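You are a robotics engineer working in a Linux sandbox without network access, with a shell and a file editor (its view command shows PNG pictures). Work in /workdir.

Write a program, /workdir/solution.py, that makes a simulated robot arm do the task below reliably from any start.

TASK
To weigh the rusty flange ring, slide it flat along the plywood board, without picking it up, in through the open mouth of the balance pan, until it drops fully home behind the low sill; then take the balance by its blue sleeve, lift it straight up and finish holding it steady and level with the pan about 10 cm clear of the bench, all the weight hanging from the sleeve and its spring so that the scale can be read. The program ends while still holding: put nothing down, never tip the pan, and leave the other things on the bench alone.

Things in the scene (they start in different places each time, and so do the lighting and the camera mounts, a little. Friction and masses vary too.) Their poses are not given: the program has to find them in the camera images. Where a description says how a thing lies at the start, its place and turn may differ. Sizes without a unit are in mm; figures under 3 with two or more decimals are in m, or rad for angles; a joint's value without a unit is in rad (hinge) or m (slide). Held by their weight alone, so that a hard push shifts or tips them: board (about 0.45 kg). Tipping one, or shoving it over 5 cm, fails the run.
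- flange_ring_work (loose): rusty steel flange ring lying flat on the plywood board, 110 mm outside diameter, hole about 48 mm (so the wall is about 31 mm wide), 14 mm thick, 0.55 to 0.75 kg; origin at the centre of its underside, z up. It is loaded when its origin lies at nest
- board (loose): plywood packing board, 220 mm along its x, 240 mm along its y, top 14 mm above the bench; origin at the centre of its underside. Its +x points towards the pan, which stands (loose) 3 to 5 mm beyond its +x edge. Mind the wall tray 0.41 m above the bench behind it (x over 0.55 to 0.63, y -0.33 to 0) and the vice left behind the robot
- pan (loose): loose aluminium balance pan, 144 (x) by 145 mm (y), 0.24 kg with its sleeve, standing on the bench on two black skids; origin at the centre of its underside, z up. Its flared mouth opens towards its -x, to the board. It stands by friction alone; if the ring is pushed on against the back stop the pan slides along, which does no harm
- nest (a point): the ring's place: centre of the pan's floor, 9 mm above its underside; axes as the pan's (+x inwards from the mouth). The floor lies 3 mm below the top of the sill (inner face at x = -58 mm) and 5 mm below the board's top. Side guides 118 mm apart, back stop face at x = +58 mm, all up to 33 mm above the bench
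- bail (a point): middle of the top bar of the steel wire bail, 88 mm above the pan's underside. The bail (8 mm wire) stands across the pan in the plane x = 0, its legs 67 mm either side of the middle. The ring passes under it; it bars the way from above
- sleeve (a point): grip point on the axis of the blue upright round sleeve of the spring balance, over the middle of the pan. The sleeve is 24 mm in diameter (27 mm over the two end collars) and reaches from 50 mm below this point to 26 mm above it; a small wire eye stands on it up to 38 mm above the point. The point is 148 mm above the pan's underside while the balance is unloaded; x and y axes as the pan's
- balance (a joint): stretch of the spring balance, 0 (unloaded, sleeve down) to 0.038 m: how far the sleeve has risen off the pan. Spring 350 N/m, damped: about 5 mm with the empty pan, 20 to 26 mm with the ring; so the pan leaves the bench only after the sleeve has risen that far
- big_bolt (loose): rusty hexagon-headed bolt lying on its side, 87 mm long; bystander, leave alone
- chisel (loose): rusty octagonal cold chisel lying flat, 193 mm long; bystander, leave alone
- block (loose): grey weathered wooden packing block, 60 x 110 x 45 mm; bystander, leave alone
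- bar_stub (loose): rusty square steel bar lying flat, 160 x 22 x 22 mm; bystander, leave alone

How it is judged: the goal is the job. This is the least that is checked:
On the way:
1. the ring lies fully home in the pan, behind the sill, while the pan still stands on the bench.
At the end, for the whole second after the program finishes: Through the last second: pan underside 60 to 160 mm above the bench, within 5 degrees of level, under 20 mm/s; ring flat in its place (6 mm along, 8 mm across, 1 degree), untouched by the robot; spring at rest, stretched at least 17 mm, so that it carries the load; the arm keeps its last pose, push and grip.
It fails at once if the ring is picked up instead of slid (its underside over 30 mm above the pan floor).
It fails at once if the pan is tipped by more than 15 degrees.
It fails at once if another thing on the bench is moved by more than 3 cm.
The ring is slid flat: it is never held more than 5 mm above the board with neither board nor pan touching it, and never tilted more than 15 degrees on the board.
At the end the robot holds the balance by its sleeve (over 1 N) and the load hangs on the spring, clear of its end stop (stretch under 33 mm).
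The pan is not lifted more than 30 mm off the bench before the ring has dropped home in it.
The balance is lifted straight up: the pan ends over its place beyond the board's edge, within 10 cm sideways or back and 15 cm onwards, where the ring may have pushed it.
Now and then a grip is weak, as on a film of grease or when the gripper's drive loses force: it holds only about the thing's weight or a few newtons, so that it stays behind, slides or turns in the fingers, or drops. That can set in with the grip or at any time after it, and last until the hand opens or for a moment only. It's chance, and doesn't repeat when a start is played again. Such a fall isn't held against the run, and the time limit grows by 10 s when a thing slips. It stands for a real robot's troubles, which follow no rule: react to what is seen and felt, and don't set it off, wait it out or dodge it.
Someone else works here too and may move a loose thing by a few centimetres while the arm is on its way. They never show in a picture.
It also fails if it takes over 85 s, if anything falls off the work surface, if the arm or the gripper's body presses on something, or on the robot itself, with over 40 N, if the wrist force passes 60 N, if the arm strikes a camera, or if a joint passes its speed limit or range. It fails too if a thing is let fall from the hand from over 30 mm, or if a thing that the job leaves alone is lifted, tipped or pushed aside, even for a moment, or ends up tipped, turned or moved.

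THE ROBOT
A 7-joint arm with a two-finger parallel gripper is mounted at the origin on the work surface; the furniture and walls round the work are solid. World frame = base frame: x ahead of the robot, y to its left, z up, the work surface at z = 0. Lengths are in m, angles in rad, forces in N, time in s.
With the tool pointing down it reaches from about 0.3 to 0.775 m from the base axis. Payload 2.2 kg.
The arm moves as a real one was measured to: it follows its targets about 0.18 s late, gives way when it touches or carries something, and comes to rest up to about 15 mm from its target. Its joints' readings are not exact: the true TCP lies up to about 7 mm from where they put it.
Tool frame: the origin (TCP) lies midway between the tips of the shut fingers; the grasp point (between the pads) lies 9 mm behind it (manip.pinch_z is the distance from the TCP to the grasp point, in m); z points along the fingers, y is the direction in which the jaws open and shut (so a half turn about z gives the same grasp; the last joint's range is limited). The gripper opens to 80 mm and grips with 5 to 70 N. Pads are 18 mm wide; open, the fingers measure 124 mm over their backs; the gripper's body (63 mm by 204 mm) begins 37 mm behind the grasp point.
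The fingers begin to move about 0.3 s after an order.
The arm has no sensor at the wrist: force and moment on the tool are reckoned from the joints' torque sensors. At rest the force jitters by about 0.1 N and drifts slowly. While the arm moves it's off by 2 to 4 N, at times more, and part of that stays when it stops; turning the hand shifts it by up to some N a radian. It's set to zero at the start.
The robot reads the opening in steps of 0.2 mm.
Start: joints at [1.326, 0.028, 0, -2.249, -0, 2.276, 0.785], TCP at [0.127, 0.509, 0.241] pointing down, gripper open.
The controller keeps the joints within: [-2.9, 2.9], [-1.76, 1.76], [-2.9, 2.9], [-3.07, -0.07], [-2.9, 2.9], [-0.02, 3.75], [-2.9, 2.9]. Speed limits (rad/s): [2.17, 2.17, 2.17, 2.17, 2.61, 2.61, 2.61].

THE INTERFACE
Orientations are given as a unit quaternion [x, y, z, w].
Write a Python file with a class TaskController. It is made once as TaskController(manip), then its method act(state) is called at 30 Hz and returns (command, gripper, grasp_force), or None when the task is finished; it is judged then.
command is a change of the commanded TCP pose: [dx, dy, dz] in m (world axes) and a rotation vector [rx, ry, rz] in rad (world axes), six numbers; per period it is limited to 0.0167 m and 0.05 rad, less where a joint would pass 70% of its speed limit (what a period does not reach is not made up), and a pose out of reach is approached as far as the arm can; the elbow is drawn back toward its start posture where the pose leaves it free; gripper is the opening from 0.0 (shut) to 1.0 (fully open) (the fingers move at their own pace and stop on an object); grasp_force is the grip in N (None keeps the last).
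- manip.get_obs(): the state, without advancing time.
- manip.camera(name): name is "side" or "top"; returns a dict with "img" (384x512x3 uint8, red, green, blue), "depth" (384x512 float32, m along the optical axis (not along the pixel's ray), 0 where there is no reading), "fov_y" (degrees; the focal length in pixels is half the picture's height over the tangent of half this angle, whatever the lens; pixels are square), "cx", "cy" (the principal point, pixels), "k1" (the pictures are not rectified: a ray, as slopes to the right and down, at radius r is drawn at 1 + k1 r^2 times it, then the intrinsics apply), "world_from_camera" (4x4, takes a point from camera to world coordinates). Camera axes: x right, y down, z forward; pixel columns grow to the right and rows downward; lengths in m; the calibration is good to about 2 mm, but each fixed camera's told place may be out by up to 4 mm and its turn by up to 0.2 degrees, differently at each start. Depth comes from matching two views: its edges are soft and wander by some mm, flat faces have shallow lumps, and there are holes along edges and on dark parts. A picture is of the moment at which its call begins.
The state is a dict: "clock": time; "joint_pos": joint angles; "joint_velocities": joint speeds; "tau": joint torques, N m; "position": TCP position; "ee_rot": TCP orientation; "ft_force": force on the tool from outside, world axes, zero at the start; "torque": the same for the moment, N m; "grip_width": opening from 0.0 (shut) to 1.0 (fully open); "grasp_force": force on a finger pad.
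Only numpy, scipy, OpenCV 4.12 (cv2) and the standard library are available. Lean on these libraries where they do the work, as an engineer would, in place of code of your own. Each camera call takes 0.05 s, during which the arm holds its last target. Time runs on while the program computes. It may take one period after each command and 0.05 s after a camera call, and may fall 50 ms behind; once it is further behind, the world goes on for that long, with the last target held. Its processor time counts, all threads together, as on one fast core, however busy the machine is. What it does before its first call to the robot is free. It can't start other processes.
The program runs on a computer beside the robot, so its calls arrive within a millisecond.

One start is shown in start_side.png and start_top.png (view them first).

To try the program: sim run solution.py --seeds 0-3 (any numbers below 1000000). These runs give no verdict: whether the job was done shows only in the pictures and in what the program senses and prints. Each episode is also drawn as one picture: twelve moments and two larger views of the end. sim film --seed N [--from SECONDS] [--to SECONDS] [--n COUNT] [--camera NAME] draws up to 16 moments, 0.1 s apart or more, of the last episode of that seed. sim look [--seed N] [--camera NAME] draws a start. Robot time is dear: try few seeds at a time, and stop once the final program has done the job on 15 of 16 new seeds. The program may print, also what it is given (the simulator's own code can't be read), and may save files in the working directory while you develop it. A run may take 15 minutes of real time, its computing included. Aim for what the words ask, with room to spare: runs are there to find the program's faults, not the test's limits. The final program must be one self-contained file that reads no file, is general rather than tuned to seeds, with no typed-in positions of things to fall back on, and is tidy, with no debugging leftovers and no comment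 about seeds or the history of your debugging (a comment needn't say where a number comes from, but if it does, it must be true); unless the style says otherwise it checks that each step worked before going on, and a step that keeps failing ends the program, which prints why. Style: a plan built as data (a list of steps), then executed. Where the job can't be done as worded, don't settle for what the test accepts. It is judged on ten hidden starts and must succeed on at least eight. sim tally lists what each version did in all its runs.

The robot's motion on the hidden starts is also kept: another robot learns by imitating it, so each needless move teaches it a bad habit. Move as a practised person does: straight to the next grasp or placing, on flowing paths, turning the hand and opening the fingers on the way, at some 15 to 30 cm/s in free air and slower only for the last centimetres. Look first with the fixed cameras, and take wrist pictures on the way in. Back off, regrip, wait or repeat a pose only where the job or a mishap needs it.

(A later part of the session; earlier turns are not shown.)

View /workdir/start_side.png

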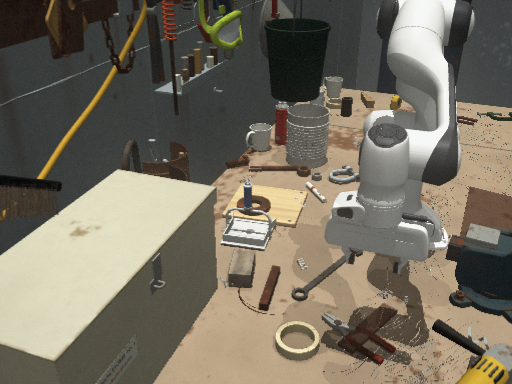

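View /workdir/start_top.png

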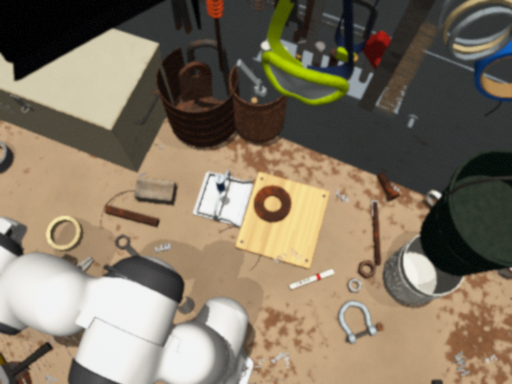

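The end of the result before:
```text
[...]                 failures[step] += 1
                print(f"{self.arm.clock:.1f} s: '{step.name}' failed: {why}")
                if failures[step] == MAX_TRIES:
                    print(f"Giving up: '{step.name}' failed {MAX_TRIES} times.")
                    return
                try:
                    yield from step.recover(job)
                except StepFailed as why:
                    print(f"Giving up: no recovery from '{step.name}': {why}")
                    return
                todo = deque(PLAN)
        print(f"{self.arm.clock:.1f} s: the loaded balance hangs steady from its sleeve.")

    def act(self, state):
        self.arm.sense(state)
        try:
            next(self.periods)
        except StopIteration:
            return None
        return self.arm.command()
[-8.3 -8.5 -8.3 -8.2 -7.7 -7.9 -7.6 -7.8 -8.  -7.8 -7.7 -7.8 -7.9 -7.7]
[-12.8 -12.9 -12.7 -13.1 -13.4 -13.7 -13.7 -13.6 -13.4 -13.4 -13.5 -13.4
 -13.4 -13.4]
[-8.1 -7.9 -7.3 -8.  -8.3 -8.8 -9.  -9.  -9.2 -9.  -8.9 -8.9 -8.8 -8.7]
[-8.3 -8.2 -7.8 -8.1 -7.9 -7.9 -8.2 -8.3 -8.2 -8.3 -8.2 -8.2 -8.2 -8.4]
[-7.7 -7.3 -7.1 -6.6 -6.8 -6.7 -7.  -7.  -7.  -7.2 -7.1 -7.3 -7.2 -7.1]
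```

```bash
cd /workdir; cat dev/p1.py
```

```bash
cd /workdir; cat dev/p2.py; cat dev/wrap.py
```

```bash
cd /workdir; sim tally; cat dev/replay.py; wc /tmp/r.txt; head -30 /tmp/r.txt
```

```text
"""Slide the flange ring into the balance pan, then lift the balance by its sleeve.

The ring is pushed from behind with the two spread fingertips, which cradle it like a
V-block. The hand then rises to the sleeve, grips it from above and lifts it.
The job is written down in PLAN, near the end of the file.
"""
from collections import Counter, deque
from dataclasses import dataclass
from functools import partial
from itertools import pairwise, product
from typing import Callable

import cv2
import numpy as np
from scipy.interpolate import BPoly, make_interp_spline
from scipy.spatial import KDTree
from scipy.spatial.transform import Rotation

cv2.setNumThreads(1)

# Sizes of the things, m. Heights are above the bench.
RING_RADIUS, HOLE_RADIUS, RING_THICKNESS = 0.055, 0.024, 0.014
BOARD_SIZE, BOARD_TOP = np.array([0.220, 0.240]), 0.014
PAN_HALF, PAN_FLOOR, PAN_WALL_TOP = 0.072, 0.009, 0.033
BACK_STOP, SIDE_GUIDE, MOUTH_HALF = 0.058, 0.059, 0.069
BAIL_TOP, BAIL_HALF = 0.088, 0.067
SLEEVE_POINT, SLEEVE_WIDTH = 0.148, 0.024
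STRETCH = 0.023  # of the spring, with the ring in the pan
RING_HOME = BACK_STOP - RING_RADIUS


class StepFailed(Exception):
    """A step's check did not pass."""


# ------------------------------------------------------------------ geometry

def turn(yaw):
    return np.array([[np.cos(yaw), -np.sin(yaw)], [np.sin(yaw), np.cos(yaw)]])


def heading(yaw):
    return turn(yaw)[:, 0]


def ramp(x, low, high):
    return np.clip((x - low) / (high - low), 0.0, 1.0)


def limited(vector, most):
    return vector * min(1.0, most / max(np.linalg.norm(vector), 1e-12))


def prism(outline, bottom, top):
    return np.array([[x, y, z] for z in (bottom, top) for x, y in outline])


def box(xs, ys, zs):
    return prism(list(product(xs, ys)), *zs)


def circle(radius, count=24):
    angles = np.linspace(0.0, 2 * np.pi, count + 1)
    return radius * np.column_stack([np.cos(angles), np.sin(angles)])


def placed(solids, xy, yaw=0.0, z=0.0):
    return [np.column_stack([s[:, :2] @ turn(yaw).T + xy, s[:, 2] + z]) for s in solids]


# Each thing is a list of convex solids, given by their corners.
RING = [prism([*circle(RING_RADIUS)[i:i + 2], *circle(HOLE_RADIUS)[i:i + 2]], 0.0, RING_THICKNESS)
        for i in range(24)]
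PAN = [box((-PAN_HALF, PAN_HALF), (-0.066, 0.066), (0.005, PAN_FLOOR)),
       box((BACK_STOP, BACK_STOP + 0.004), (-0.063, 0.063), (PAN_FLOOR, PAN_WALL_TOP))]
PAN += [prism([(x, side * (y + thick)) for x, y in ends for thick in (0.0, 0.004)], PAN_FLOOR, PAN_WALL_TOP)
        for side in (-1, 1)
        for ends in pairwise([(BACK_STOP, SIDE_GUIDE), (-0.035, SIDE_GUIDE), (-PAN_HALF, MOUTH_HALF)])]
PAN += [np.vstack([box((-0.0035, 0.0035), (side * y - 0.0035, side * y + 0.0035), (z - 0.0035, z + 0.0035))
                   for y, z in ends])
        for side in (-1, 1)
        for ends in pairwise([(BAIL_HALF, PAN_FLOOR), (BAIL_HALF, 0.062), (0.059, 0.080), (0.041, BAIL_TOP),
                              (0.0, BAIL_TOP)])]
SLEEVE = [prism(circle(0.0125), BAIL_TOP, SLEEVE_POINT + 0.028)]
HAND = [box((-0.042, 0.042), (-0.112, 0.112), (-0.125, -0.036)), prism(circle(0.10), -0.30, -0.11),
        box((-0.020, 0.020), (-0.055, 0.055), (-0.050, 0.005))]  # in the tool frame, with room to spare


# ---------------------------------------------------------------- perception

# Evidence that a pixel shows a thing, from its log colour relative to the bench's.
def rusty(r, g, b):
    return r - 1.15 * g  # red and dark; a shadow is only dark


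def plywood(r, g, b):
    return 2 * g - r - b


def bare_metal(r, g, b):
    return b - r


def peak(values):
    """Index of the maximum, to a fraction of a sample."""
    i = int(np.argmax(values))
    if not 0 < i < len(values) - 1:
        return float(i)
    before, at, after = values[i - 1:i + 2]
    return i + 0.5 * (after - before) / max(2 * at - before - after, 1e-9)


def grown(mask, pixels):
    disc = cv2.getStructuringElement(cv2.MORPH_ELLIPSE, (2 * pixels + 1,) * 2)
    return cv2.dilate(mask.astype(np.uint8), disc) > 0


def correlate(image, template):
    return cv2.matchTemplate(image.astype(np.float32), template.astype(np.float32), cv2.TM_CCORR)


class Camera:
    """A fixed camera: its latest picture, and the fitting of silhouettes to it."""

    def __init__(self, manip, name):
        self.manip, self.name = manip, name
        shot = manip.camera(name)
        rows, cols = shot["depth"].shape
        self.size = np.array([cols, rows])
        self.focal = rows / 2 / np.tan(np.radians(shot["fov_y"]) / 2)
        self.centre, self.k1 = np.array([shot["cx"], shot["cy"]]), shot["k1"]
        self.axes, self.eye = shot["world_from_camera"][:3, :3], shot["world_from_camera"][:3, 3]
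        drawn = (np.dstack(np.meshgrid(np.arange(cols), np.arange(rows))) - self.centre) / self.focal
        radii = np.linspace(0.0, 0.9, 200)
        stretch = 1 + self.k1 * radii ** 2
        slopes = drawn / np.interp(np.linalg.norm(drawn, axis=2), radii * stretch, stretch)[..., None]
        self.rays = slopes @ self.axes[:, :2].T + self.axes[:, 2]
        self.load(shot)

    def load(self, shot):
        self.img, self.depth = shot["img"], np.where(shot["depth"] > 0, shot["depth"], np.nan)
        sparse = np.s_[::3, ::3]
        self.bench_colour = np.median(self.img[sparse][np.abs(self.points(sparse)[..., 2]) < 0.010], axis=0)

    def snap(self):
        self.load(self.manip.camera(self.name))

    def points(self, area=np.s_[:, :]):
        return self.eye + self.rays[area] * self.depth[area][..., None]

    def colours(self, area=np.s_[:, :]):
        return np.moveaxis(np.log((self.img[area] + 4.0) / (self.bench_colour + 4.0)), 2, 0)

    def project(self, points):
        local = (points - self.eye) @ self.axes
        slopes = local[:, :2] / local[:, 2:]
        return slopes * (1 + self.k1 * np.sum(slopes ** 2, axis=1, keepdims=True)) * self.focal + self.centre

    def range_to(self, corners):
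        return np.linalg.norm(corners.mean(axis=0) - self.eye)

    def in_front(self, parts, solids):
        """Those of the parts that can hide some of the thing made of `solids`."""
        thing = np.vstack(solids)
        return [part for part in parts if self.range_to(part) < self.range_to(thing) + 0.01
                and part[:, 2].max() > thing[:, 2].mean()]

    def silhouette(self, solids, low, high):
        """How much of each pixel from `low` up to `high` the solids cover."""
        fine = 4
        canvas = np.zeros((high - low)[::-1] * fine, np.uint8)
        for corners in solids:
            spots = (self.project(corners) - low + 0.5) * fine - 0.5
            cv2.fillConvexPoly(canvas, cv2.convexHull(np.rint(spots * 16).astype(np.int32)), 255, shift=4)
        return cv2.resize(canvas, tuple(high - low), interpolation=cv2.INTER_AREA) / 255

    def match(self, solids, evidence, guess, reach, yaw=0.0, z=0.0, ceiling=0.04, hidden=(), beside=()):
        """Shift a thing's silhouette about `guess` to fit the picture; returns its place and the correlation.

        The thing stands at height z. Pixels are left out where the solids in `hidden` show, and where
        something other than the thing rises `ceiling` above z. The solids in `beside` do not look like
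        the thing, and cover those of its parts that are further from the camera.
        """
        parts = placed(solids, guess, yaw, z)
        corners = np.vstack(parts)
        outline = self.project(corners)
        search = max(int(reach * self.focal / self.range_to(corners)), 2)
        low = np.maximum(outline.min(axis=0).astype(int) - 5, search)
        high = np.minimum(outline.max(axis=0).astype(int) + 7, self.size - search)
        wide = low - search, high + search
        area = np.s_[wide[0][1]:wide[1][1], wide[0][0]:wide[1][0]]

        points = self.points(area)
        extent = np.linalg.norm(corners[:, :2] - guess, axis=1).max()
        other = (points[..., 2] > z + ceiling) & (np.linalg.norm(points[..., :2] - guess, axis=2) > extent)
        other = grown(other, 2) | (grown(other, 5) & np.isnan(points[..., 2]))
        clear = ~other & (self.silhouette(hidden, *wide) < 0.05)
        if not clear.any():
            return guess, 0.0
        signs = evidence(*self.colours(area))
        level = max(np.percentile(signs[clear], 95), 0.15)  # glare washes the colours out
        seen = ramp(signs / level, 0.35, 0.7) * ~(points[..., 2] < z - 0.06)

        shape = self.silhouette(parts, low, high)
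        layers = [(clear, shape)]
        if beside:
            lapped = self.silhouette(beside, *wide)
            nearer = self.in_front(parts, beside)
            layers = [(clear * (1 - lapped), shape), (clear * lapped, self.silhouette(nearer, low, high))]
        window = grown(shape > 0.5, 4)
        count, s, ss = (correlate(clear * seen ** power, window) for power in (0, 1, 2))
        t, tt, st = (sum(correlate(weight * seen ** a, layer ** b) for weight, layer in layers)
                     for a, b in ((0, 1), (0, 2), (1, 1)))
        count = np.maximum(count, 1.0)
        score = (st - s * t / count) / np.sqrt(np.maximum((ss - s * s / count) * (tt - t * t / count), 100.0))
        score[t < 0.15 * shape.sum()] = 0.0

        row, col = np.unravel_index(np.argmax(score), score.shape)
        shift = np.array([peak(score[row]), peak(score[:, col])]) - search
        middle = corners.mean(axis=0)
        pixels_per_metre = (self.project(middle + 0.01 * np.eye(3)[:2]) - self.project(middle[None])) / 0.01
        return guess + np.linalg.solve(pixels_per_metre.T, shift), float(score[row, col])


def find_board(top):
    """Centre of the board and the direction of its x axis (either way round)."""
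    low_lying = ~(top.points()[..., 2] > BOARD_TOP + 0.03)
    signs = cv2.blur(plywood(*top.colours()), (3, 3)) * low_lying
    mask = (signs > 0.45 * np.percentile(signs, 98.5)).astype(np.uint8)
    mask = cv2.morphologyEx(mask, cv2.MORPH_OPEN, np.ones((3, 3), np.uint8))
    outlines, _ = cv2.findContours(mask, cv2.RETR_EXTERNAL, cv2.CHAIN_APPROX_NONE)
    for outline in sorted(outlines, key=cv2.contourArea, reverse=True)[:5]:
        rays = top.rays[outline[:, 0, 1], outline[:, 0, 0]]
        edge = top.eye[:2] + rays[:, :2] * (BOARD_TOP - top.eye[2]) / rays[:, 2:]
        corners = cv2.boxPoints(cv2.minAreaRect(edge.astype(np.float32))).astype(float)
        short, long = sorted(np.diff(corners[:3], axis=0), key=np.linalg.norm)
        DBG("board", np.linalg.norm([short, long], axis=1) * 1e3, np.percentile(signs, 98.5))
        if np.allclose(np.linalg.norm([short, long], axis=1), BOARD_SIZE, atol=0.02):
            return corners.mean(axis=0), np.arctan2(short[1], short[0])
    raise StepFailed("the board is not in sight")


def best_turn(match, yaws):
    """The place, yaw and score of the best of match(yaw), between the evenly spaced yaws."""
    yaw = np.interp(peak([match(yaw)[1] for yaw in yaws]), np.arange(len(yaws)), yaws)
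    place, score = match(yaw)
    return place, yaw, score
```

```text


def seated(along, across):
    """Whether a ring seen here, in the pan's frame, is home. One left on the sill shows further back."""
    return -0.001 < along < 0.015 and abs(across) < 0.012


class Scene:
    """Where the things are, in the top camera's idea of the world.

    The top camera makes the survey. The arm then hides the work from it, so the side
    camera follows the ring and the pan, corrected by how the two differed in the survey.
    """

    SEEN = 0.55  # least correlation of a fit that is believed

    def __init__(self, manip, arm):
        self.arm = arm
        top, self.side = Camera(manip, "top"), Camera(manip, "side")
        board, axis = find_board(top)

        def match_pan(guess, reach, yaw):
            return top.match(PAN + SLEEVE, bare_metal, guess, reach, yaw)

        beyond = BOARD_SIZE[0] / 2 + PAN_HALF
        (pan, _), yaw = max(((match_pan(board + beyond * heading(end), 0.05, end), end % (2 * np.pi))
                             for end in (axis, axis + np.pi)), key=lambda found: found[0][1])
        self.pan, self.yaw, pan_score = best_turn(partial(match_pan, pan, 0.01), yaw + np.radians(range(-6, 7, 3)))
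        ring, _ = top.match(RING, rusty, board, 0.10, z=BOARD_TOP)
        self.ring, ring_score = top.match(RING, rusty, ring, 0.02, z=BOARD_TOP)
        DBG("top", pan_score, ring_score)
        if min(pan_score, ring_score) < self.SEEN:
            raise StepFailed("the top camera does not show both the ring and the pan")

        points = top.points().reshape(-1, 3)
        away, height = np.linalg.norm(points[:, :2] - self.pan, axis=1), points[:, 2]
        self.clutter = KDTree(points[(away < 0.25) & (height > np.where(away < 0.08, 0.25, 0.15))])

        self.pan_bias = self.board_bias = np.zeros(2)
        pan, _, ring = self.look(self.ring, may_turn=False)
        self.pan_bias, self.board_bias = pan - self.pan, ring - self.ring

    def in_pan(self, xy):
        return (xy - self.pan) @ turn(self.yaw)

    def from_pan(self, xy):
        return self.pan + xy @ turn(self.yaw).T

    def look(self, ring, z=0.0, may_turn=True):
        """Pan's place, pan's yaw and ring's place in the latest side picture, with the pan at height z."""
        balance = PAN + placed(SLEEVE, (0, 0), z=STRETCH * (z > 0))
        hand = [self.arm.turn.apply(part) + self.arm.place + [*self.pan_bias, 0] for part in HAND]
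        pan, yaw, ring = self.pan + self.pan_bias, self.yaw, ring + self.pan_bias

        def ring_along():
            return (ring - pan) @ heading(yaw)

        def ring_z():
            return z + np.interp(ring_along(), [-0.08, -0.05, -0.01, -0.003], [BOARD_TOP, 0.0115, 0.0105, PAN_FLOOR])

        def match_ring(reach):
            nearer = self.side.in_front(placed(balance, pan, yaw, z), placed(RING, ring, z=ring_z()))
            return self.side.match(RING, rusty, ring, reach, z=ring_z(), hidden=nearer)

        def match_pan(reach, yaw):
            return self.side.match(balance, bare_metal, pan, reach, yaw, z, ceiling=0.03, hidden=hand,
                                   beside=placed(RING, ring, z=ring_z()))

        ring, _ = match_ring(0.07)
        pan, _ = match_pan(0.07, yaw)
        if may_turn and np.linalg.norm(pan - self.pan_bias - self.pan) > 0.02:
            pan, yaw, _ = best_turn(partial(match_pan, 0.03), yaw + np.radians(range(-18, 19, 6)))
        ring, ring_score = match_ring(0.03)
        pan, pan_score = match_pan(0.02, yaw)
        ring_bias = self.board_bias + ramp(ring_along(), -0.15, -0.03) * (self.pan_bias - self.board_bias)
        pan, ring = pan - self.pan_bias, ring - ring_bias
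        DBG("look pan", self.in_pan(pan) * 1e3, np.degrees(yaw - self.yaw), "ring", (ring - pan) @ turn(yaw) * 1e3, pan_score, ring_score)
        for name, score in (("pan", pan_score), ("ring", ring_score)):
            if score < self.SEEN:
                raise StepFailed(f"the {name} is not to be seen where it should be")
        return pan, yaw, ring

    def update(self, pan_noise=0.0, ring_noise=0.0):
        """Look again; a thing keeps its place unless it has shifted by more than its noise."""
        self.side.snap()
        pan, yaw, ring = self.look(self.ring)
        if np.linalg.norm(pan - self.pan) > pan_noise:
            self.pan, self.yaw = pan, yaw
        if np.linalg.norm(ring - self.ring) > ring_noise:
            self.ring = ring

    def ring_is_home(self):
        return seated(*self.in_pan(self.ring))

    def check_hanging(self, z):
        """The pan must show at height z, plumb over its place, with the ring in it."""
        self.side.snap()
        pan, yaw, ring = self.look(self.ring, z)
        along, across = self.in_pan(pan)
        if abs(along) > 0.025 or abs(across) > 0.013:
            raise StepFailed("the pan hangs low or askew")
        if not seated(*(ring - pan) @ turn(yaw)):
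            raise StepFailed("the ring is out of its place")


# -------------------------------------------------------------------- motion
# A pose is (x, y, z, yaw, lean): the TCP, the heading square to the jaws, and how far
# the hand leans back from that heading.

PERIOD = 1 / 30
MAX_STEP, MAX_TURN = 0.0165, 0.045
FULL_OPENING = 0.080
JOINT_SPEEDS = 0.7 * np.array([2.17] * 4 + [2.61] * 3)  # where the robot starts to clip commands
LINKS = [(0.0, 0.333, 0), (0.0, 0.0, -1), (0.0, 0.316, 1), (0.0825, 0.0, 1),
         (-0.0825, 0.384, -1), (0.0, 0.0, 1), (0.088, 0.0, 1)]  # modified DH: a, d, alpha in quarter turns
TOOL_LENGTH = 0.219


def bezier(points, count=60):
    return BPoly(np.array(points, float)[:, None], [0, 1])(np.linspace(0, 1, count))


def raised(pose, height):
    return pose + [0, 0, height, 0, 0]


def moved(pose, forward):
    return pose + [*(forward * heading(pose[3])), 0, 0, 0]


def orientation(pose):
    return Rotation.from_euler("ZYX", [pose[3], -pose[4], np.pi])


def jacobian(joints):
    frame, origin, axes, origins = np.eye(3), np.zeros(3), [], []
    for (a, d, alpha), angle in zip(LINKS, joints):
        origin = origin + a * frame[:, 0]
        frame = frame @ Rotation.from_euler("XZ", [alpha * np.pi / 2, angle]).as_matrix()
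        origin = origin + d * frame[:, 2]
        axes.append(frame[:, 2])
        origins.append(origin)
    return np.hstack([np.cross(axes, origin + TOOL_LENGTH * frame[:, 2] - origins), axes]).T


class Arm:
    """Follows the pose `goal`, trimming out what the soft, sticky joints leave over."""

    DELAY, EASE = 3, 0.13  # the arm's response: periods of dead time, then a time constant

    def __init__(self, state):
        self.sense(state)
        self.sent_place, self.sent_turn = self.place, self.turn
        self.goal = np.array([*self.place, self.turn.as_euler("ZYX")[0], 0.0])
        self.due = self.goal.copy()  # where the arm ought to be by now
        self.in_transit = deque([self.goal.copy()] * self.DELAY, maxlen=self.DELAY)
        self.nudge, self.trim, self.trimming = np.zeros(6), np.zeros(6), True
        self.skimming = False  # the fingers are just over the board: correct harder, above all in height
        self.speed, self.opening, self.grip = 0.0, FULL_OPENING, 40.0
        self.commanded_at = self.clock

    def sense(self, state):
        self.clock = state["clock"]
        self.place, self.turn = np.array(state["position"]), Rotation.from_quat(state["ee_rot"])
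        self.joints, self.joint_speeds = np.array(state["joint_pos"]), np.array(state["joint_velocities"])
        self.force = np.array(state["ft_force"])
        self.width, self.pad_force = state["grip_width"] * FULL_OPENING, state["grasp_force"]

    def command(self):
        for _ in range(max(1, round((self.clock - self.commanded_at) / PERIOD - 0.01))):
            self.due += (self.in_transit[0] - self.due) * (1 - np.exp(-PERIOD / self.EASE))
            self.in_transit.append(self.in_transit[-1])
        self.in_transit[-1], self.commanded_at = self.goal.copy(), self.clock
        if self.trimming:
            error = np.r_[self.due[:3] - self.place, (orientation(self.due) * self.turn.inv()).as_rotvec()]
            error *= 1 + np.array([0.6, 0.6, 1.2, 0.3, 0.3, 0.3]) * self.skimming
            self.nudge = 0.4 * error
            self.trim += 2.5 * PERIOD * error / (1 + (self.speed / 0.2) ** 2)
            self.trim = np.r_[limited(self.trim[:3], 0.06), limited(self.trim[3:], 0.2)]
        extra = self.trim + self.nudge
        step = limited(self.goal[:3] + extra[:3] - self.sent_place, MAX_STEP)
        wanted = Rotation.from_rotvec(extra[3:]) * orientation(self.goal)
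        twist = limited((wanted * self.sent_turn.inv()).as_rotvec(), MAX_TURN)
        self.sent_place, self.sent_turn = self.sent_place + step, Rotation.from_rotvec(twist) * self.sent_turn
        return np.r_[step, twist], self.opening / FULL_OPENING, self.grip

    def stop_here(self):
        """Give up the rest of a move and come to rest about where the arm is."""
        self.due[:3] = self.place
        self.goal[:3] = self.place + self.EASE * jacobian(self.joints)[:3] @ self.joint_speeds
        self.in_transit.extend([self.goal.copy()] * self.DELAY)
        self.speed, self.trimming, self.skimming = 0.0, True, False

    def speed_limit(self, here, ahead):
        """The speed from one pose towards another that leaves the joints some reserve."""
        twist = np.r_[ahead[:3] - here[:3], (orientation(ahead) * orientation(here).inv()).as_rotvec()]
        joints_soon = self.joints + 0.25 * self.joint_speeds
        seconds = np.max(np.abs(np.linalg.pinv(jacobian(joints_soon)) @ twist) / JOINT_SPEEDS)
        return max(0.6 * np.linalg.norm(twist[:3]) / max(seconds, 1e-9), 0.02)

    def travel(self, route, cruise, end_speed=0.0, accel=0.5, brake=0.3):
        """Move along route(), a table of poses that may change on the way; yields the distance left."""
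        at, last, slack = 0.0, self.goal.copy(), np.zeros(5)
        while True:
            poses = route()
            index = np.arange(len(poses))
            length = np.r_[0, np.cumsum(np.linalg.norm(np.diff(poses[:, :3], axis=0), axis=1) + 1e-9)]
            pose_at = make_interp_spline(index, poses, k=1)
            slack += last - pose_at(at)
            slack *= 1 - 4 * PERIOD
            done = np.interp(at, index, length)
            left = length[-1] - done
            self.speed = min(self.speed + accel * PERIOD,
                             cruise,
                             0.015 + 0.03 * left / (np.linalg.norm(slack[:3]) + 1e-6),
                             np.sqrt(max(end_speed, 0.015) ** 2 + 2 * brake * left),
                             self.speed_limit(pose_at(at), pose_at(at + 0.5)))
            done = min(done + self.speed * PERIOD, length[-1])
            at = np.interp(done, length, index)
            last = pose_at(at)
            self.goal = last + slack
            yield length[-1] - done
            if done == length[-1] and np.linalg.norm(slack[:3]) < 0.002:
                self.goal, self.speed = last, end_speed
                return

    def until(self, condition, seconds):
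        """Hold the goal until the condition is met; returns whether it was, in time."""
        deadline = self.clock + seconds
        while not condition():
            if self.clock > deadline:
                return False
            yield
        return True

    def off_goal(self):
        return np.linalg.norm(self.goal[:3] - self.place)

    def guard(self, most):
        if np.linalg.norm(self.force) > most:
            raise StepFailed(f"the hand met {np.linalg.norm(self.force):.0f} N")


# ------------------------------------------------------------------- the job

OPENING, PUSH_LEAN = 0.056, np.radians(10)  # the lean keeps the wrist clear of the sleeve
PAD_HALF = 0.009
CRADLE = np.sqrt(RING_RADIUS ** 2 - (OPENING / 2) ** 2) + PAD_HALF  # TCP to the centre of the cradled ring
HOVER = 0.0033, 0.002  # fingertips over the board's level: on the board, and as the ring drops
RUN_UP = 0.020        # gap behind the ring where the fingers come down
OVERPUSH = 0.009      # how far the push goes on once the ring should be at the back stop
GRIP_ABOVE = 0.010    # grasp point over the sleeve's grip point, so that the palm clears the eye
LIFT = 0.100
GRASPS = np.radians([(0, 0), (0, -10), (-25, 0), (-25, 10), (-45, 0), (-45, 10), (-45, 20), (-60, 20)])  # swivel, lean
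HAND_SHAPE = [(list(product((-0.032, 0.0, 0.032), (-0.102, 0.102), (-0.046, -0.08, -0.11))), 0.0),
              ([(0, 0, -z) for z in (0.15, 0.19, 0.23, 0.27)], 0.045)]  # tool-frame points and their radius


class Job:
    """The steps of the job: generators that yield once a period and raise StepFailed."""

    def __init__(self, manip, arm):
        self.manip, self.arm, self.scene = manip, arm, None
        self.offset = np.zeros(2)  # the arm's readings minus the camera's, for the same spot
        self.board_z = BOARD_TOP  # the board's top in the arm's readings
        self.board_felt = False
        self.grip_pose = None
        self.grip_width, self.unloaded = SLEEVE_WIDTH, 0.0

    # Which steps are still needed.

    def unsurveyed(self):
        return self.scene is None

    def ring_is_out(self):
        return not self.scene.ring_is_home()

    def always(self):
        return True

    # Routes.

    def push_route(self, ring):
        """Hand poses that take a ring from `ring` round to the pan's axis and along it, home."""
        scene = self.scene
        x, y = scene.in_pan(ring)
        if x < -PAN_HALF - 0.02:
            for bend in np.arange(max(-0.10, x + 0.01), x - 0.04, -0.005):
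                path = bezier([(x, y), (bend, 0.0), (max(bend, x) + 0.05, 0.0)], 40)
                gap = np.hypot(path[:, 0] + PAN_HALF, np.abs(path[:, 1]) - MOUTH_HALF) - RING_RADIUS
                if gap.min() >= min(0.010, gap[0] - 0.001):
                    break
        else:
            path = np.linspace((min(x, 0.0) - 0.002, y), (min(x, 0.0), y), 40)
        path = np.vstack([path[0] + limited((path[0] - path[1]) * 1e6, RUN_UP), path,
                          np.linspace(path[-1], (RING_HOME + OVERPUSH, 0.0), 20)[1:]])
        slope = np.arctan2(*np.gradient(path, axis=0).T[::-1])
        yaw = scene.yaw + slope - np.clip(0.6 * slope, -0.3, 0.3)
        tcp = scene.from_pan(path) - CRADLE * np.column_stack([np.cos(yaw), np.sin(yaw)]) + self.offset
        lean = PUSH_LEAN * ramp(path[:, 0], -0.15, -0.03)
        height = self.board_z + PAD_HALF * np.sin(lean) + np.interp(path[:, 0], [-0.08, -0.02], HOVER)
        return np.column_stack([tcp, height, yaw, lean])

    def tip_height(self):
        """Height of the fingertips' lowest edge over the board."""
        return self.arm.place[2] - PAD_HALF * abs(self.arm.turn.apply([1, 0, 0])[2]) - self.board_z

    def cradled(self):
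        """Where a ring lying against both fingers is, in the arm's readings."""
        forward = self.arm.turn.apply([1, 0, 0])[:2]
        return self.arm.place[:2] + CRADLE * forward / np.linalg.norm(forward)

    def sleeve_pose(self, swivel, lean):
        height = SLEEVE_POINT + GRIP_ABOVE + self.board_z - BOARD_TOP
        pose = np.array([*(self.scene.pan + self.offset), height, self.scene.yaw + swivel, lean])
        pose[:3] += orientation(pose).apply([0, 0, self.manip.pinch_z])
        return pose

    def choose_grasp(self):
        """The plainest grasp that keeps hand and wrist clear of the clutter all through the lift."""
        def room(grasp):
            pose = self.sleeve_pose(*grasp)
            rises = np.linspace(0, LIFT + STRETCH, 3)[:, None, None] * [0, 0, 1]
            gaps = [self.scene.clutter.query(pose[:3] + orientation(pose).apply(spots) + rises, k=[6])[0].min() - radius
                    for spots, radius in HAND_SHAPE]
            return min(*gaps, 0.025)

        return max(GRASPS, key=room)

    # Steps.

    def survey(self):
        self.scene = Scene(self.manip, self.arm)
        DBG("survey", self.scene.pan, np.degrees(self.scene.yaw), self.scene.in_pan(self.scene.ring) * 1e3)
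        yield

    def reach_behind_ring(self):
        arm, scene = self.arm, self.scene
        start = arm.goal.copy()
        arm.opening = OPENING

        def route():
            end = raised(self.push_route(scene.ring)[0], 0.0 if self.board_felt else 0.005)
            middle = (start + end) / 2
            middle[:2] *= 0.97 * (np.hypot(*start[:2]) + np.hypot(*end[:2])) / 2 / np.hypot(*middle[:2])
            middle[2:] = start[2], *end[3:]
            drop = start[2] - end[2]
            above = raised(end, 0.9 * drop)
            above[:2] *= 1 - 0.4 * drop
            return bezier([start, middle, above, raised(end, 0.55 * drop), end])

        looks = [0.24, 0.09, 0.02]
        for left in arm.travel(route, 0.28, end_speed=0.02, brake=0.22):
            arm.guard(20)
            if looks and left < looks[0]:
                looks = [distance for distance in looks if distance < left]
                try:
                    scene.update(pan_noise=0.004, ring_noise=0.006)
                except StepFailed:
                    if not looks:  # the arm may be in the way of any picture but the last
                        raise
            yield

    def feel_for_board(self):
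        arm = self.arm
        if self.board_felt:
            return
        felt = deque([arm.force[2]], maxlen=10)
        while arm.pad_force < 0.5 and arm.force[2] < np.median(felt) + 4.5:
            if arm.goal[2] < -0.020:
                raise StepFailed("no surface under the fingers")
            felt.append(arm.force[2])
            arm.goal[2] -= 0.02 * PERIOD
            yield
        DBG("touch", arm.place, arm.goal, arm.force, arm.pad_force)
        if self.tip_height() > 0.008:
            raise StepFailed("the fingers came down on something")
        beside_board = self.tip_height() < -0.008
        self.board_z += self.tip_height() + beside_board * BOARD_TOP
        self.board_felt = True
        arm.stop_here()
        arm.goal[:3] = arm.place + [0, 0, HOVER[0] - self.tip_height()]
        arm.skimming = True
        arm.trim[2] += 0.004  # takes up the joints' friction, which changes sides
        if not (yield from arm.until(lambda: self.tip_height() > 0.0005, 2.0)):
            raise StepFailed("the fingers did not come clear of the board")

    def push_along(self, route):
        """Push the ring along the route, steering by where the camera sees it and the pan."""
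        arm, scene = self.arm, self.scene
        start, next_look = scene.ring, 0.0
        for _ in arm.travel(route, 0.08, accel=0.25, brake=0.1):
            arm.guard(25)
            if self.tip_height() < 0.0003:
                arm.trim[2] += 0.02 * PERIOD  # the rubber tips would drag the board along
            expected = self.cradled() - self.offset
            if (expected - start) @ heading(arm.goal[3]) > 0.015:
                scene.ring = expected
                if scene.in_pan(expected)[0] < -PAN_HALF and arm.clock > next_look:
                    next_look = arm.clock + 0.45
                    scene.update(pan_noise=0.004)
                    DBG("offset", (self.cradled() - scene.ring) @ turn(scene.yaw) * 1e3)
                    self.check_cradled()
                    self.offset += 0.7 * (expected - scene.ring)
            yield
        yield from arm.until(lambda: arm.off_goal() < 0.004, 0.6)
        scene.update()
        self.check_cradled()

    def check_cradled(self):
        if np.linalg.norm(self.cradled() - self.scene.ring) > 0.022:
            raise StepFailed("the ring has left the fingers")

    def slide_ring_home(self):
        """Home means that the ring is seen in its place and has nudged the pan by the back stop."""
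        arm, scene = self.arm, self.scene
        ring, pan = scene.ring, scene.pan
        arm.skimming = True
        yield from self.push_along(lambda: self.push_route(ring))
        for _ in range(3):
            DBG("home: pan moved", -scene.in_pan(pan) * 1e3, "ring", scene.in_pan(scene.ring) * 1e3, "hand", scene.in_pan(self.cradled() - self.offset) * 1e3)
            if scene.ring_is_home() and scene.in_pan(pan)[0] < -0.002:
                beyond_home = scene.in_pan(self.cradled() - self.offset)[0] - RING_HOME
                self.offset += beyond_home * heading(scene.yaw)
                arm.skimming = False
                return
            further = np.clip(RING_HOME - scene.in_pan(scene.ring)[0], 0.0, 0.015) + 0.004
            line = bezier([arm.goal, moved(arm.goal, further)])
            yield from self.push_along(lambda: line)
        raise StepFailed("the ring does not drop home")

    def reach_sleeve(self):
        arm, scene = self.arm, self.scene
        start, grasp = arm.goal.copy(), self.choose_grasp()
        DBG("grasp", np.degrees(grasp))

        def route():
            end = self.sleeve_pose(*grasp)
            over = raised(end, 0.014 - 0.06 * min(end[4], 0.0))
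            if start[2] > end[2] + 0.035 or np.linalg.norm(start[:2] - end[:2]) < 0.03:
                level = raised(end, max(start[2] - end[2], 0.0))
                return bezier([start, level, level, end])
            back = moved(raised(start, 0.02), -0.02)
            return bezier([start, back, raised(back, over[2] - back[2]), moved(raised(over, 0.01), -0.075), over, end])

        looks = [(0.07, 0.0), (0.015, 0.005)]  # distance left, and the least shift of the pan to follow
        for left in arm.travel(route, 0.22, brake=0.2):
            arm.guard(20)
            if looks and left < looks[0][0]:
                scene.update(pan_noise=looks[0][1])
                looks = [look for look in looks if look[0] < left]
                if not scene.ring_is_home():
                    raise StepFailed("the ring is out of its place")
            yield
        if not (yield from arm.until(lambda: arm.off_goal() < 0.006, 1.5)):
            raise StepFailed("the hand did not get to the sleeve")
        self.grip_pose = arm.goal.copy()

    def grip_sleeve(self):
        arm = self.arm
        arm.opening, self.unloaded = 0.0, arm.force[2]
        yield from arm.until(lambda: arm.width < 0.035, 1.5)
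        DBG("closing", (arm.place - arm.goal[:3]) * 1e3)
        firm = yield from arm.until(lambda: arm.pad_force > 0.7 * arm.grip, 0.7)
        DBG("grip", arm.width, arm.pad_force, arm.force)
        if not firm or abs(arm.width - SLEEVE_WIDTH) > 0.004:
            raise StepFailed(f"no firm grip on the sleeve ({arm.width * 1000:.0f} mm, {arm.pad_force:.0f} N)")
        self.grip_width = arm.width

    def load(self):
        return self.unloaded - self.arm.force[2]

    def check_grip(self):
        arm = self.arm
        if arm.pad_force < 0.4 * arm.grip or abs(arm.width - self.grip_width) > 0.002:
            raise StepFailed(f"the grip is giving way ({arm.width * 1000:.0f} mm, {arm.pad_force:.0f} N)")

    def lift(self):
        arm = self.arm
        line = bezier([self.grip_pose, raised(self.grip_pose, LIFT + STRETCH)])
        for _ in arm.travel(lambda: line, 0.15, accel=0.3, brake=0.2):
            self.check_grip()
            arm.guard(30)
            yield

    def hold_steady(self):
        arm, scene = self.arm, self.scene
        track, deadline = deque(maxlen=12), arm.clock + 3.0
        while len(track) < track.maxlen or np.linalg.norm(np.ptp(track, axis=0)) > 0.001:
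            self.check_grip()
            if arm.clock > deadline:
                raise StepFailed("the arm does not come to rest")
            if arm.off_goal() < 0.005:
                arm.trimming = False
            track.append(arm.place)
            yield
        DBG("held", arm.width, arm.pad_force, arm.force, (arm.place - arm.goal[:3]) * 1e3)
        if self.load() < 4.0:
            raise StepFailed("the weight is not on the hand")
        scene.check_hanging(LIFT)
        yield
        self.check_grip()

    # Ways out of a mishap.

    def look_again(self):
        yield from self.arm.until(lambda: False, 0.3)

    def back_off(self):
        arm = self.arm
        arm.stop_here()
        curve = bezier([arm.goal, raised(moved(arm.goal, -0.015), 0.03), raised(moved(arm.goal, -0.05), 0.05)])
        yield from arm.travel(lambda: curve, 0.15)
        self.scene.update()
        if self.ring_is_out():
            self.offset = np.zeros(2)

    def let_go(self):
        """Stand the balance back on the bench, if any of it is still in the fingers, and open them."""
        arm = self.arm
        arm.stop_here()
        line = bezier([arm.goal, self.grip_pose])
        for _ in arm.travel(lambda: line, 0.15, accel=0.6, brake=0.12):
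            aloft = arm.place[2] > self.grip_pose[2] + 0.05 and arm.width > 0.020 and arm.pad_force > 0.3
            if not aloft and (self.load() < 3.0 or arm.width < 0.001):
                arm.stop_here()
                break
            yield
        arm.opening = OPENING
        if not (yield from arm.until(lambda: arm.width > 0.045, 2.0)):
            raise StepFailed("the fingers do not open")
        self.scene.update()
        if self.ring_is_out():
            yield from self.back_off()


@dataclass(frozen=True)
class Step:
    name: str
    do: Callable
    needed: Callable
    recover: Callable


PLAN = [
    Step("survey the bench", Job.survey, Job.unsurveyed, Job.look_again),
    Step("reach behind the ring", Job.reach_behind_ring, Job.ring_is_out, Job.back_off),
    Step("feel for the board", Job.feel_for_board, Job.ring_is_out, Job.back_off),
    Step("slide the ring home", Job.slide_ring_home, Job.ring_is_out, Job.back_off),
    Step("reach for the sleeve", Job.reach_sleeve, Job.always, Job.back_off),
    Step("grip the sleeve", Job.grip_sleeve, Job.always, Job.let_go),
    Step("lift the balance", Job.lift, Job.always, Job.let_go),
    Step("hold it steady", Job.hold_steady, Job.always, Job.let_go),
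]
MAX_TRIES = 4


class TaskController:
    """Executes PLAN. After a failed step and its recovery, it goes through what is still needed."""

    def __init__(self, manip):
        self.manip = manip
        self.arm = Arm(manip.get_obs())
        self.periods = self.execute(Job(manip, self.arm))

    def execute(self, job):
        failures, todo = Counter(), deque(PLAN)
        while todo:
            step = self.step = todo.popleft()
            try:
                if step.needed(job):
                    yield from step.do(job)
            except StepFailed as why:
                failures[step] += 1
                print(f"{self.arm.clock:.1f} s: '{step.name}' failed: {why}")
                if failures[step] == MAX_TRIES:
                    print(f"Giving up: '{step.name}' failed {MAX_TRIES} times.")
                    return
                try:
                    yield from step.recover(job)
                except StepFailed as why:
                    print(f"Giving up: no recovery from '{step.name}': {why}")
                    return
                todo = deque(PLAN)
        print(f"{self.arm.clock:.1f} s: the loaded balance hangs steady from its sleeve.")

    def act(self, state):
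        self.arm.sense(state)
        try:
            next(self.periods)
        except StopIteration:
            return None
        return self.arm.command()


import pickle as _pk, time as _tm, os as _os
np.set_printoptions(precision=3, suppress=True, linewidth=200)
_Base = TaskController
class _M:
    def __init__(s, m, f): s.m, s.f, s.pinch_z = m, f, m.pinch_z
    def get_obs(s): return s.m.get_obs()
    def camera(s, n):
        st = s.m.get_obs(); c = s.m.camera(n)
        _pk.dump(('cam', n, st, c), s.f); return c
class TaskController(_Base):
    def __init__(s, m):
        name = '/workdir/data/log_%d_%d.pkl' % (_tm.time() % 1e6, _os.getpid())
        print('LOG', name); s._f = open(name, 'wb')
        super().__init__(_M(m, s._f))
    def act(s, st):
        r = super().act(st); a = s.arm
        _pk.dump(('st', st, r, dict(goal=a.goal.copy(), sent=a.sent_place.copy(), sentq=a.sent_turn.as_quat(), trim=a.trim.copy(), due=a.due.copy(), step=s.step.name)), s._f); s._f.flush()
        return r
    def __getattribute__(s, n):
        global _CT
        _CT = s
        return object.__getattribute__(s, n)
def DBG(*a):
    print('  %.2f' % _CT.arm.clock, *[round(float(x), 4) if isinstance(x, (float, np.floating)) else x for x in a])
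```

```text
version 1, dev/cap.py: 6 runs, on seeds 0-5; peak wrist force 0 N, highest fall 0 mm, largest shift of a thing to be left alone 0 mm
version 2, dev/try.py: 1 runs, on seeds 0; peak wrist force 10 N, highest fall 0 mm, largest shift of a thing to be left alone 0 mm
version 3, dev/try.py: 1 runs, on seeds 0; peak wrist force 14 N, highest fall 0 mm, largest shift of a thing to be left alone 102 mm
version 4, dev/try.py: 1 runs, on seeds 0; peak wrist force 13 N, highest fall 0 mm, largest shift of a thing to be left alone 0 mm
version 5, dev/try.py: 4 runs, on seeds 1-4; peak wrist force 11 N, highest fall 0 mm, largest shift of a thing to be left alone 0 mm
version 6, dev/try.py: 8 runs, on seeds 5-12; peak wrist force 14 N, highest fall 0 mm, largest shift of a thing to be left alone 3 mm
version 7, dev/try.py: 4 runs, on seeds 7-8,10-11; peak wrist force 11 N, highest fall 0 mm, largest shift of a thing to be left alone 0 mm
version 8, dev/tryA.py: 1 runs, on seeds 13; peak wrist force 11 N, highest fall 3 mm, largest shift of a thing to be left alone 0 mm
version 9, dev/tryB.py: 1 runs, on seeds 14; peak wrist force 14 N, highest fall 71 mm, largest shift of a thing to be left alone 0 mm
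version 10, dev/tryD.py: 1 runs, on seeds 15; peak wrist force 10 N, highest fall 0 mm, largest shift of a thing to be left alone 0 mm
The program as it stands hasn't run.
from lg import *;import time
exec(open('p1.py').read()+open('p2.py').read())
np.set_printoptions(precision=1,suppress=True,linewidth=200)
SC={}
def DBG(*a):SC[a[0]]=a
class A:
    def set(s,st):s.place=st['position'];s.turn=R.from_quat(st['ee_rot'])
for nm in sys.argv[1:] or sorted(glob.glob('../data/log_22[23]*'))[1:]:
    S,C=read(nm);ts=np.array([s[1]['clock'] for s in S])
    class M:
        k=0
        def camera(s,n):s.k+=1;return C[s.k-1][3]
    m=M();arm=A();arm.set(C[0][2]);t0=time.process_time();sc=Scene(m,arm);p0=sc.pan.copy();y0=sc.yaw
    print(nm[-15:],sc.pan*1e3,'%.1f'%np.degrees(y0),'ring',sc.in_pan(sc.ring)*1e3,'bias',sc.pan_bias*1e3,sc.board_bias*1e3,SC['board'][1],'%.2f top %.2f %.2f side %.2f %.2f'%(SC['board'][2],*SC['top'][1:],*SC['look pan'][-2:]),'%.0f ms'%((time.process_time()-t0)*1e3))
    for c in C[2:]:
        t0=time.process_time();st=c[2];arm.set(st);step=S[max(0,np.searchsorted(ts,st['clock']-.001)-1)][3]['step'];sc.side.snap();z=.1*step.startswith('hold')
        if c[1]=='top' or step.startswith('survey'):continue
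        f=R.from_quat(st['ee_rot']).apply([1,0,0])[:2];cr=st['position'][:2]+CRADLE*f/np.linalg.norm(f)
        sl=step.startswith('slide');e=''
        try:sc.pan,sc.yaw,sc.ring=sc.look(cr if sl else sc.ring,z)
        except StepFailed as x:e=x
        print('  %5.2f %-9s'%(st['clock'],step[:9]),'pan %5.1f %5.1f %4.1f'%(*(sc.pan-p0)@turn(y0)*1e3,np.degrees(sc.yaw-y0)),'ring %6.1f %5.1f'%tuple(sc.in_pan(sc.ring)*1e3),'off %5.1f %5.1f'%tuple((cr-sc.ring)@turn(sc.yaw)*1e3) if sl else ' '*15,'%.2f %.2f'%SC['look pan'][-2:],'%.0fms'%((time.process_time()-t0)*1e3),e)
  225  3457 21081 /tmp/r.txt
222591_1514.pkl [479.9  77.4] 76.8 ring [-177.6   -4.4] bias [-7.1 12. ] [-4.8 16.9] [220.6 242. ] 0.22 top 0.97 0.80 side 0.92 0.90 130 ms
   2.45 reach beh pan   0.7  -0.1  0.0 ring -178.4  -4.1                 0.92 0.90 26ms 
   3.07 reach beh pan   0.5  -0.4  0.0 ring -179.2  -3.0                 0.93 0.91 27ms 
   3.52 reach beh pan   0.2  -0.0  0.0 ring -179.4  -3.4                 0.93 0.90 27ms 
   3.87 reach beh pan   0.3  -0.0  0.0 ring -179.3  -3.2                 0.92 0.91 27ms 
   5.85 slide the pan  -0.0   0.2  0.0 ring -162.6  -4.2 off   0.7  -0.1 0.92 0.93 28ms 
   6.20 slide the pan   0.3   0.2  0.0 ring -137.6  -1.6 off   2.2  -0.5 0.93 0.90 27ms 
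   6.58 slide the pan  -0.0  -0.0  0.0 ring -110.7   1.0 off   2.2  -1.0 0.93 0.94 28ms 
   6.97 slide the pan  -0.4  -0.4  0.0 ring  -80.4   1.6 off   1.1  -1.2 0.94 0.92 28ms 
   8.45 slide the pan   7.2  -0.3  0.0 ring    5.7   0.9 off  -2.1  -2.1 0.93 0.89 29ms 
   9.30 reach for pan   8.6  -0.1  0.0 ring    5.7   0.6                 0.90 0.90 28ms 
  13.08 hold it s pan   6.0  -4.1  0.0 ring    6.8   0.4                 0.80 0.89 30ms 
223116_1772.pkl [511.3 -40. ] 75.5 ring [-168.8  -18. ] bias [ 0.2 14.1] [ 4.4 20.6] [222.8 243.1] 0.26 top 0.97 0.80 side 0.90 0.90 123 ms
   2.88 reach beh pan   0.0   0.4  0.0 ring -169.3 -17.8                 0.90 0.91 27ms 
   3.50 reach beh pan  -0.1  -0.0  0.0 ring -170.4 -17.6                 0.90 0.90 25ms 
   3.95 reach beh pan   0.1   0.1  0.0 ring -170.7 -17.9                 0.90 0.91 27ms 
   4.30 reach beh pan  -0.1   0.0  0.0 ring -170.1 -18.0                 0.90 0.90 26ms 
   6.18 slide the pan  -0.2  -0.3  0.0 ring -151.6 -13.9 off   0.6   0.0 0.93 0.90 26ms 
   6.67 slide the pan  -0.3  -0.7  0.0 ring -116.5  -5.7 off   1.5   0.2 0.93 0.93 26ms 
   7.15 slide the pan  -0.6  -0.9  0.0 ring  -78.3   0.2 off  -1.0  -1.4 0.94 0.90 26ms 
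   8.67 slide the pan  10.7  -1.4  0.0 ring    5.7   0.3 off  -5.6  -0.6 0.91 0.86 26ms 
   9.55 reach for pan  11.5  -0.8  0.0 ring    6.0   0.8                 0.89 0.89 26ms 
  13.80 hold it s pan  25.0   4.0  0.0 ring    6.9   3.2                 0.76 0.88 29ms 
223116_1775.pkl [461.8  60.2] 82.0 ring [-191.1  -36. ] bias [6.1 5.6] [6.7 9.3] [222.5 243.5] 0.33 top 0.97 0.73 side 0.92 0.89 107 ms
   2.62 reach beh pan   0.8   0.1  0.0 ring -191.8 -35.9                 0.92 0.88 26ms 
   3.27 reach beh pan   0.1   0.2  0.0 ring -191.4 -35.1                 0.92 0.92 25ms 
   3.69 reach beh pan   0.0  -0.0  0.0 ring -192.2 -34.7                 0.92 0.95 26ms 
   4.04 reach beh pan   0.3  -0.2  0.0 ring -193.2 -34.5                 0.92 0.96 25ms 
   5.99 slide the pan   0.0   0.1  0.0 ring -173.7 -22.1 off  -0.5  -7.3 0.93 0.95 26ms 
   6.47 slide the pan   0.2   0.1  0.0 ring -142.1 -11.1 off   1.3  -9.6 0.94 0.94 26ms
```

```bash
cd /workdir; awk '/pkl/{h=$0} !/pkl/{ for(i=1;i<=NF;i++) if ($i ~ /ms$/) { if ($(i-2)<0.78 || $(i-1)<0.78) print substr(h,1,40), "|", $0 } }' /tmp/r.txt; grep hold /tmp/r.txt
```

```text
223116_1772.pkl [511.3 -40. ] 75.5 ring  |   13.80 hold it s pan  25.0   4.0  0.0 ring    6.9   3.2                 0.76 0.88 29ms 
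223785_2157.pkl [530.8  -2.1] 79.7 ring  |   13.56 hold it s pan  15.9   0.9  0.0 ring    6.0   5.2                 0.59 0.90 27ms 
223919_2262.pkl [468.9  90.5] 82.5 ring  |   13.37 hold it s pan  10.1   0.0  0.0 ring    5.4   0.3                 0.26 0.07 83ms the pan is not to be seen where it should be
  13.08 hold it s pan   6.0  -4.1  0.0 ring    6.8   0.4                 0.80 0.89 30ms 
  13.80 hold it s pan  25.0   4.0  0.0 ring    6.9   3.2                 0.76 0.88 29ms 
  13.56 hold it s pan  15.2   0.7  0.0 ring    6.6   4.0                 0.85 0.89 28ms 
  13.97 hold it s pan  21.3   2.2  0.0 ring    7.7   3.2                 0.84 0.89 27ms 
  13.60 hold it s pan  19.5   3.7  0.0 ring    5.6  -0.1                 0.82 0.87 25ms 
  12.80 hold it s pan  20.3   1.3  0.0 ring    6.9   5.0                 0.78 0.88 26ms 
  13.18 hold it s pan  12.9   1.7  0.0 ring    7.3   6.2                 0.87 0.88 28ms 
  18.63 hold it s pan  19.0   1.7  0.0 ring    4.4   1.5                 0.85 0.89 25ms 
  12.66 hold it s pan  13.5  -1.6  0.0 ring    6.2  -4.6                 0.84 0.91 26ms 
  13.43 hold it s pan  17.7  -0.1  0.0 ring    6.8   2.2                 0.83 0.88 29ms 
  13.38 hold it s pan  11.8   1.3  0.0 ring    5.7   2.1                 0.81 0.91 30ms 
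  13.48 hold it s pan  18.9   0.5  0.0 ring    4.7   5.1                 0.86 0.88 26ms 
  13.56 hold it s pan  15.9   0.9  0.0 ring    6.0   5.2                 0.59 0.90 27ms 
  12.49 hold it s pan  14.7   9.0  0.0 ring    5.3   0.6                 0.86 0.87 29ms 
  17.82 hold it s pan  15.3  -3.6  0.0 ring    6.6   2.2                 0.82 0.89 29ms 
  13.37 hold it s pan  10.1   0.0  0.0 ring    5.4   0.3                 0.26 0.07 83ms the pan is not to be seen where it should be
  17.47 hold it s pan  23.6   3.1  0.0 ring    3.3   6.1                 0.86 0.88 28ms 
  18.53 hold it s pan  17.0   9.7  0.0 ring    5.8   6.3                 0.82 0.90 27ms
```

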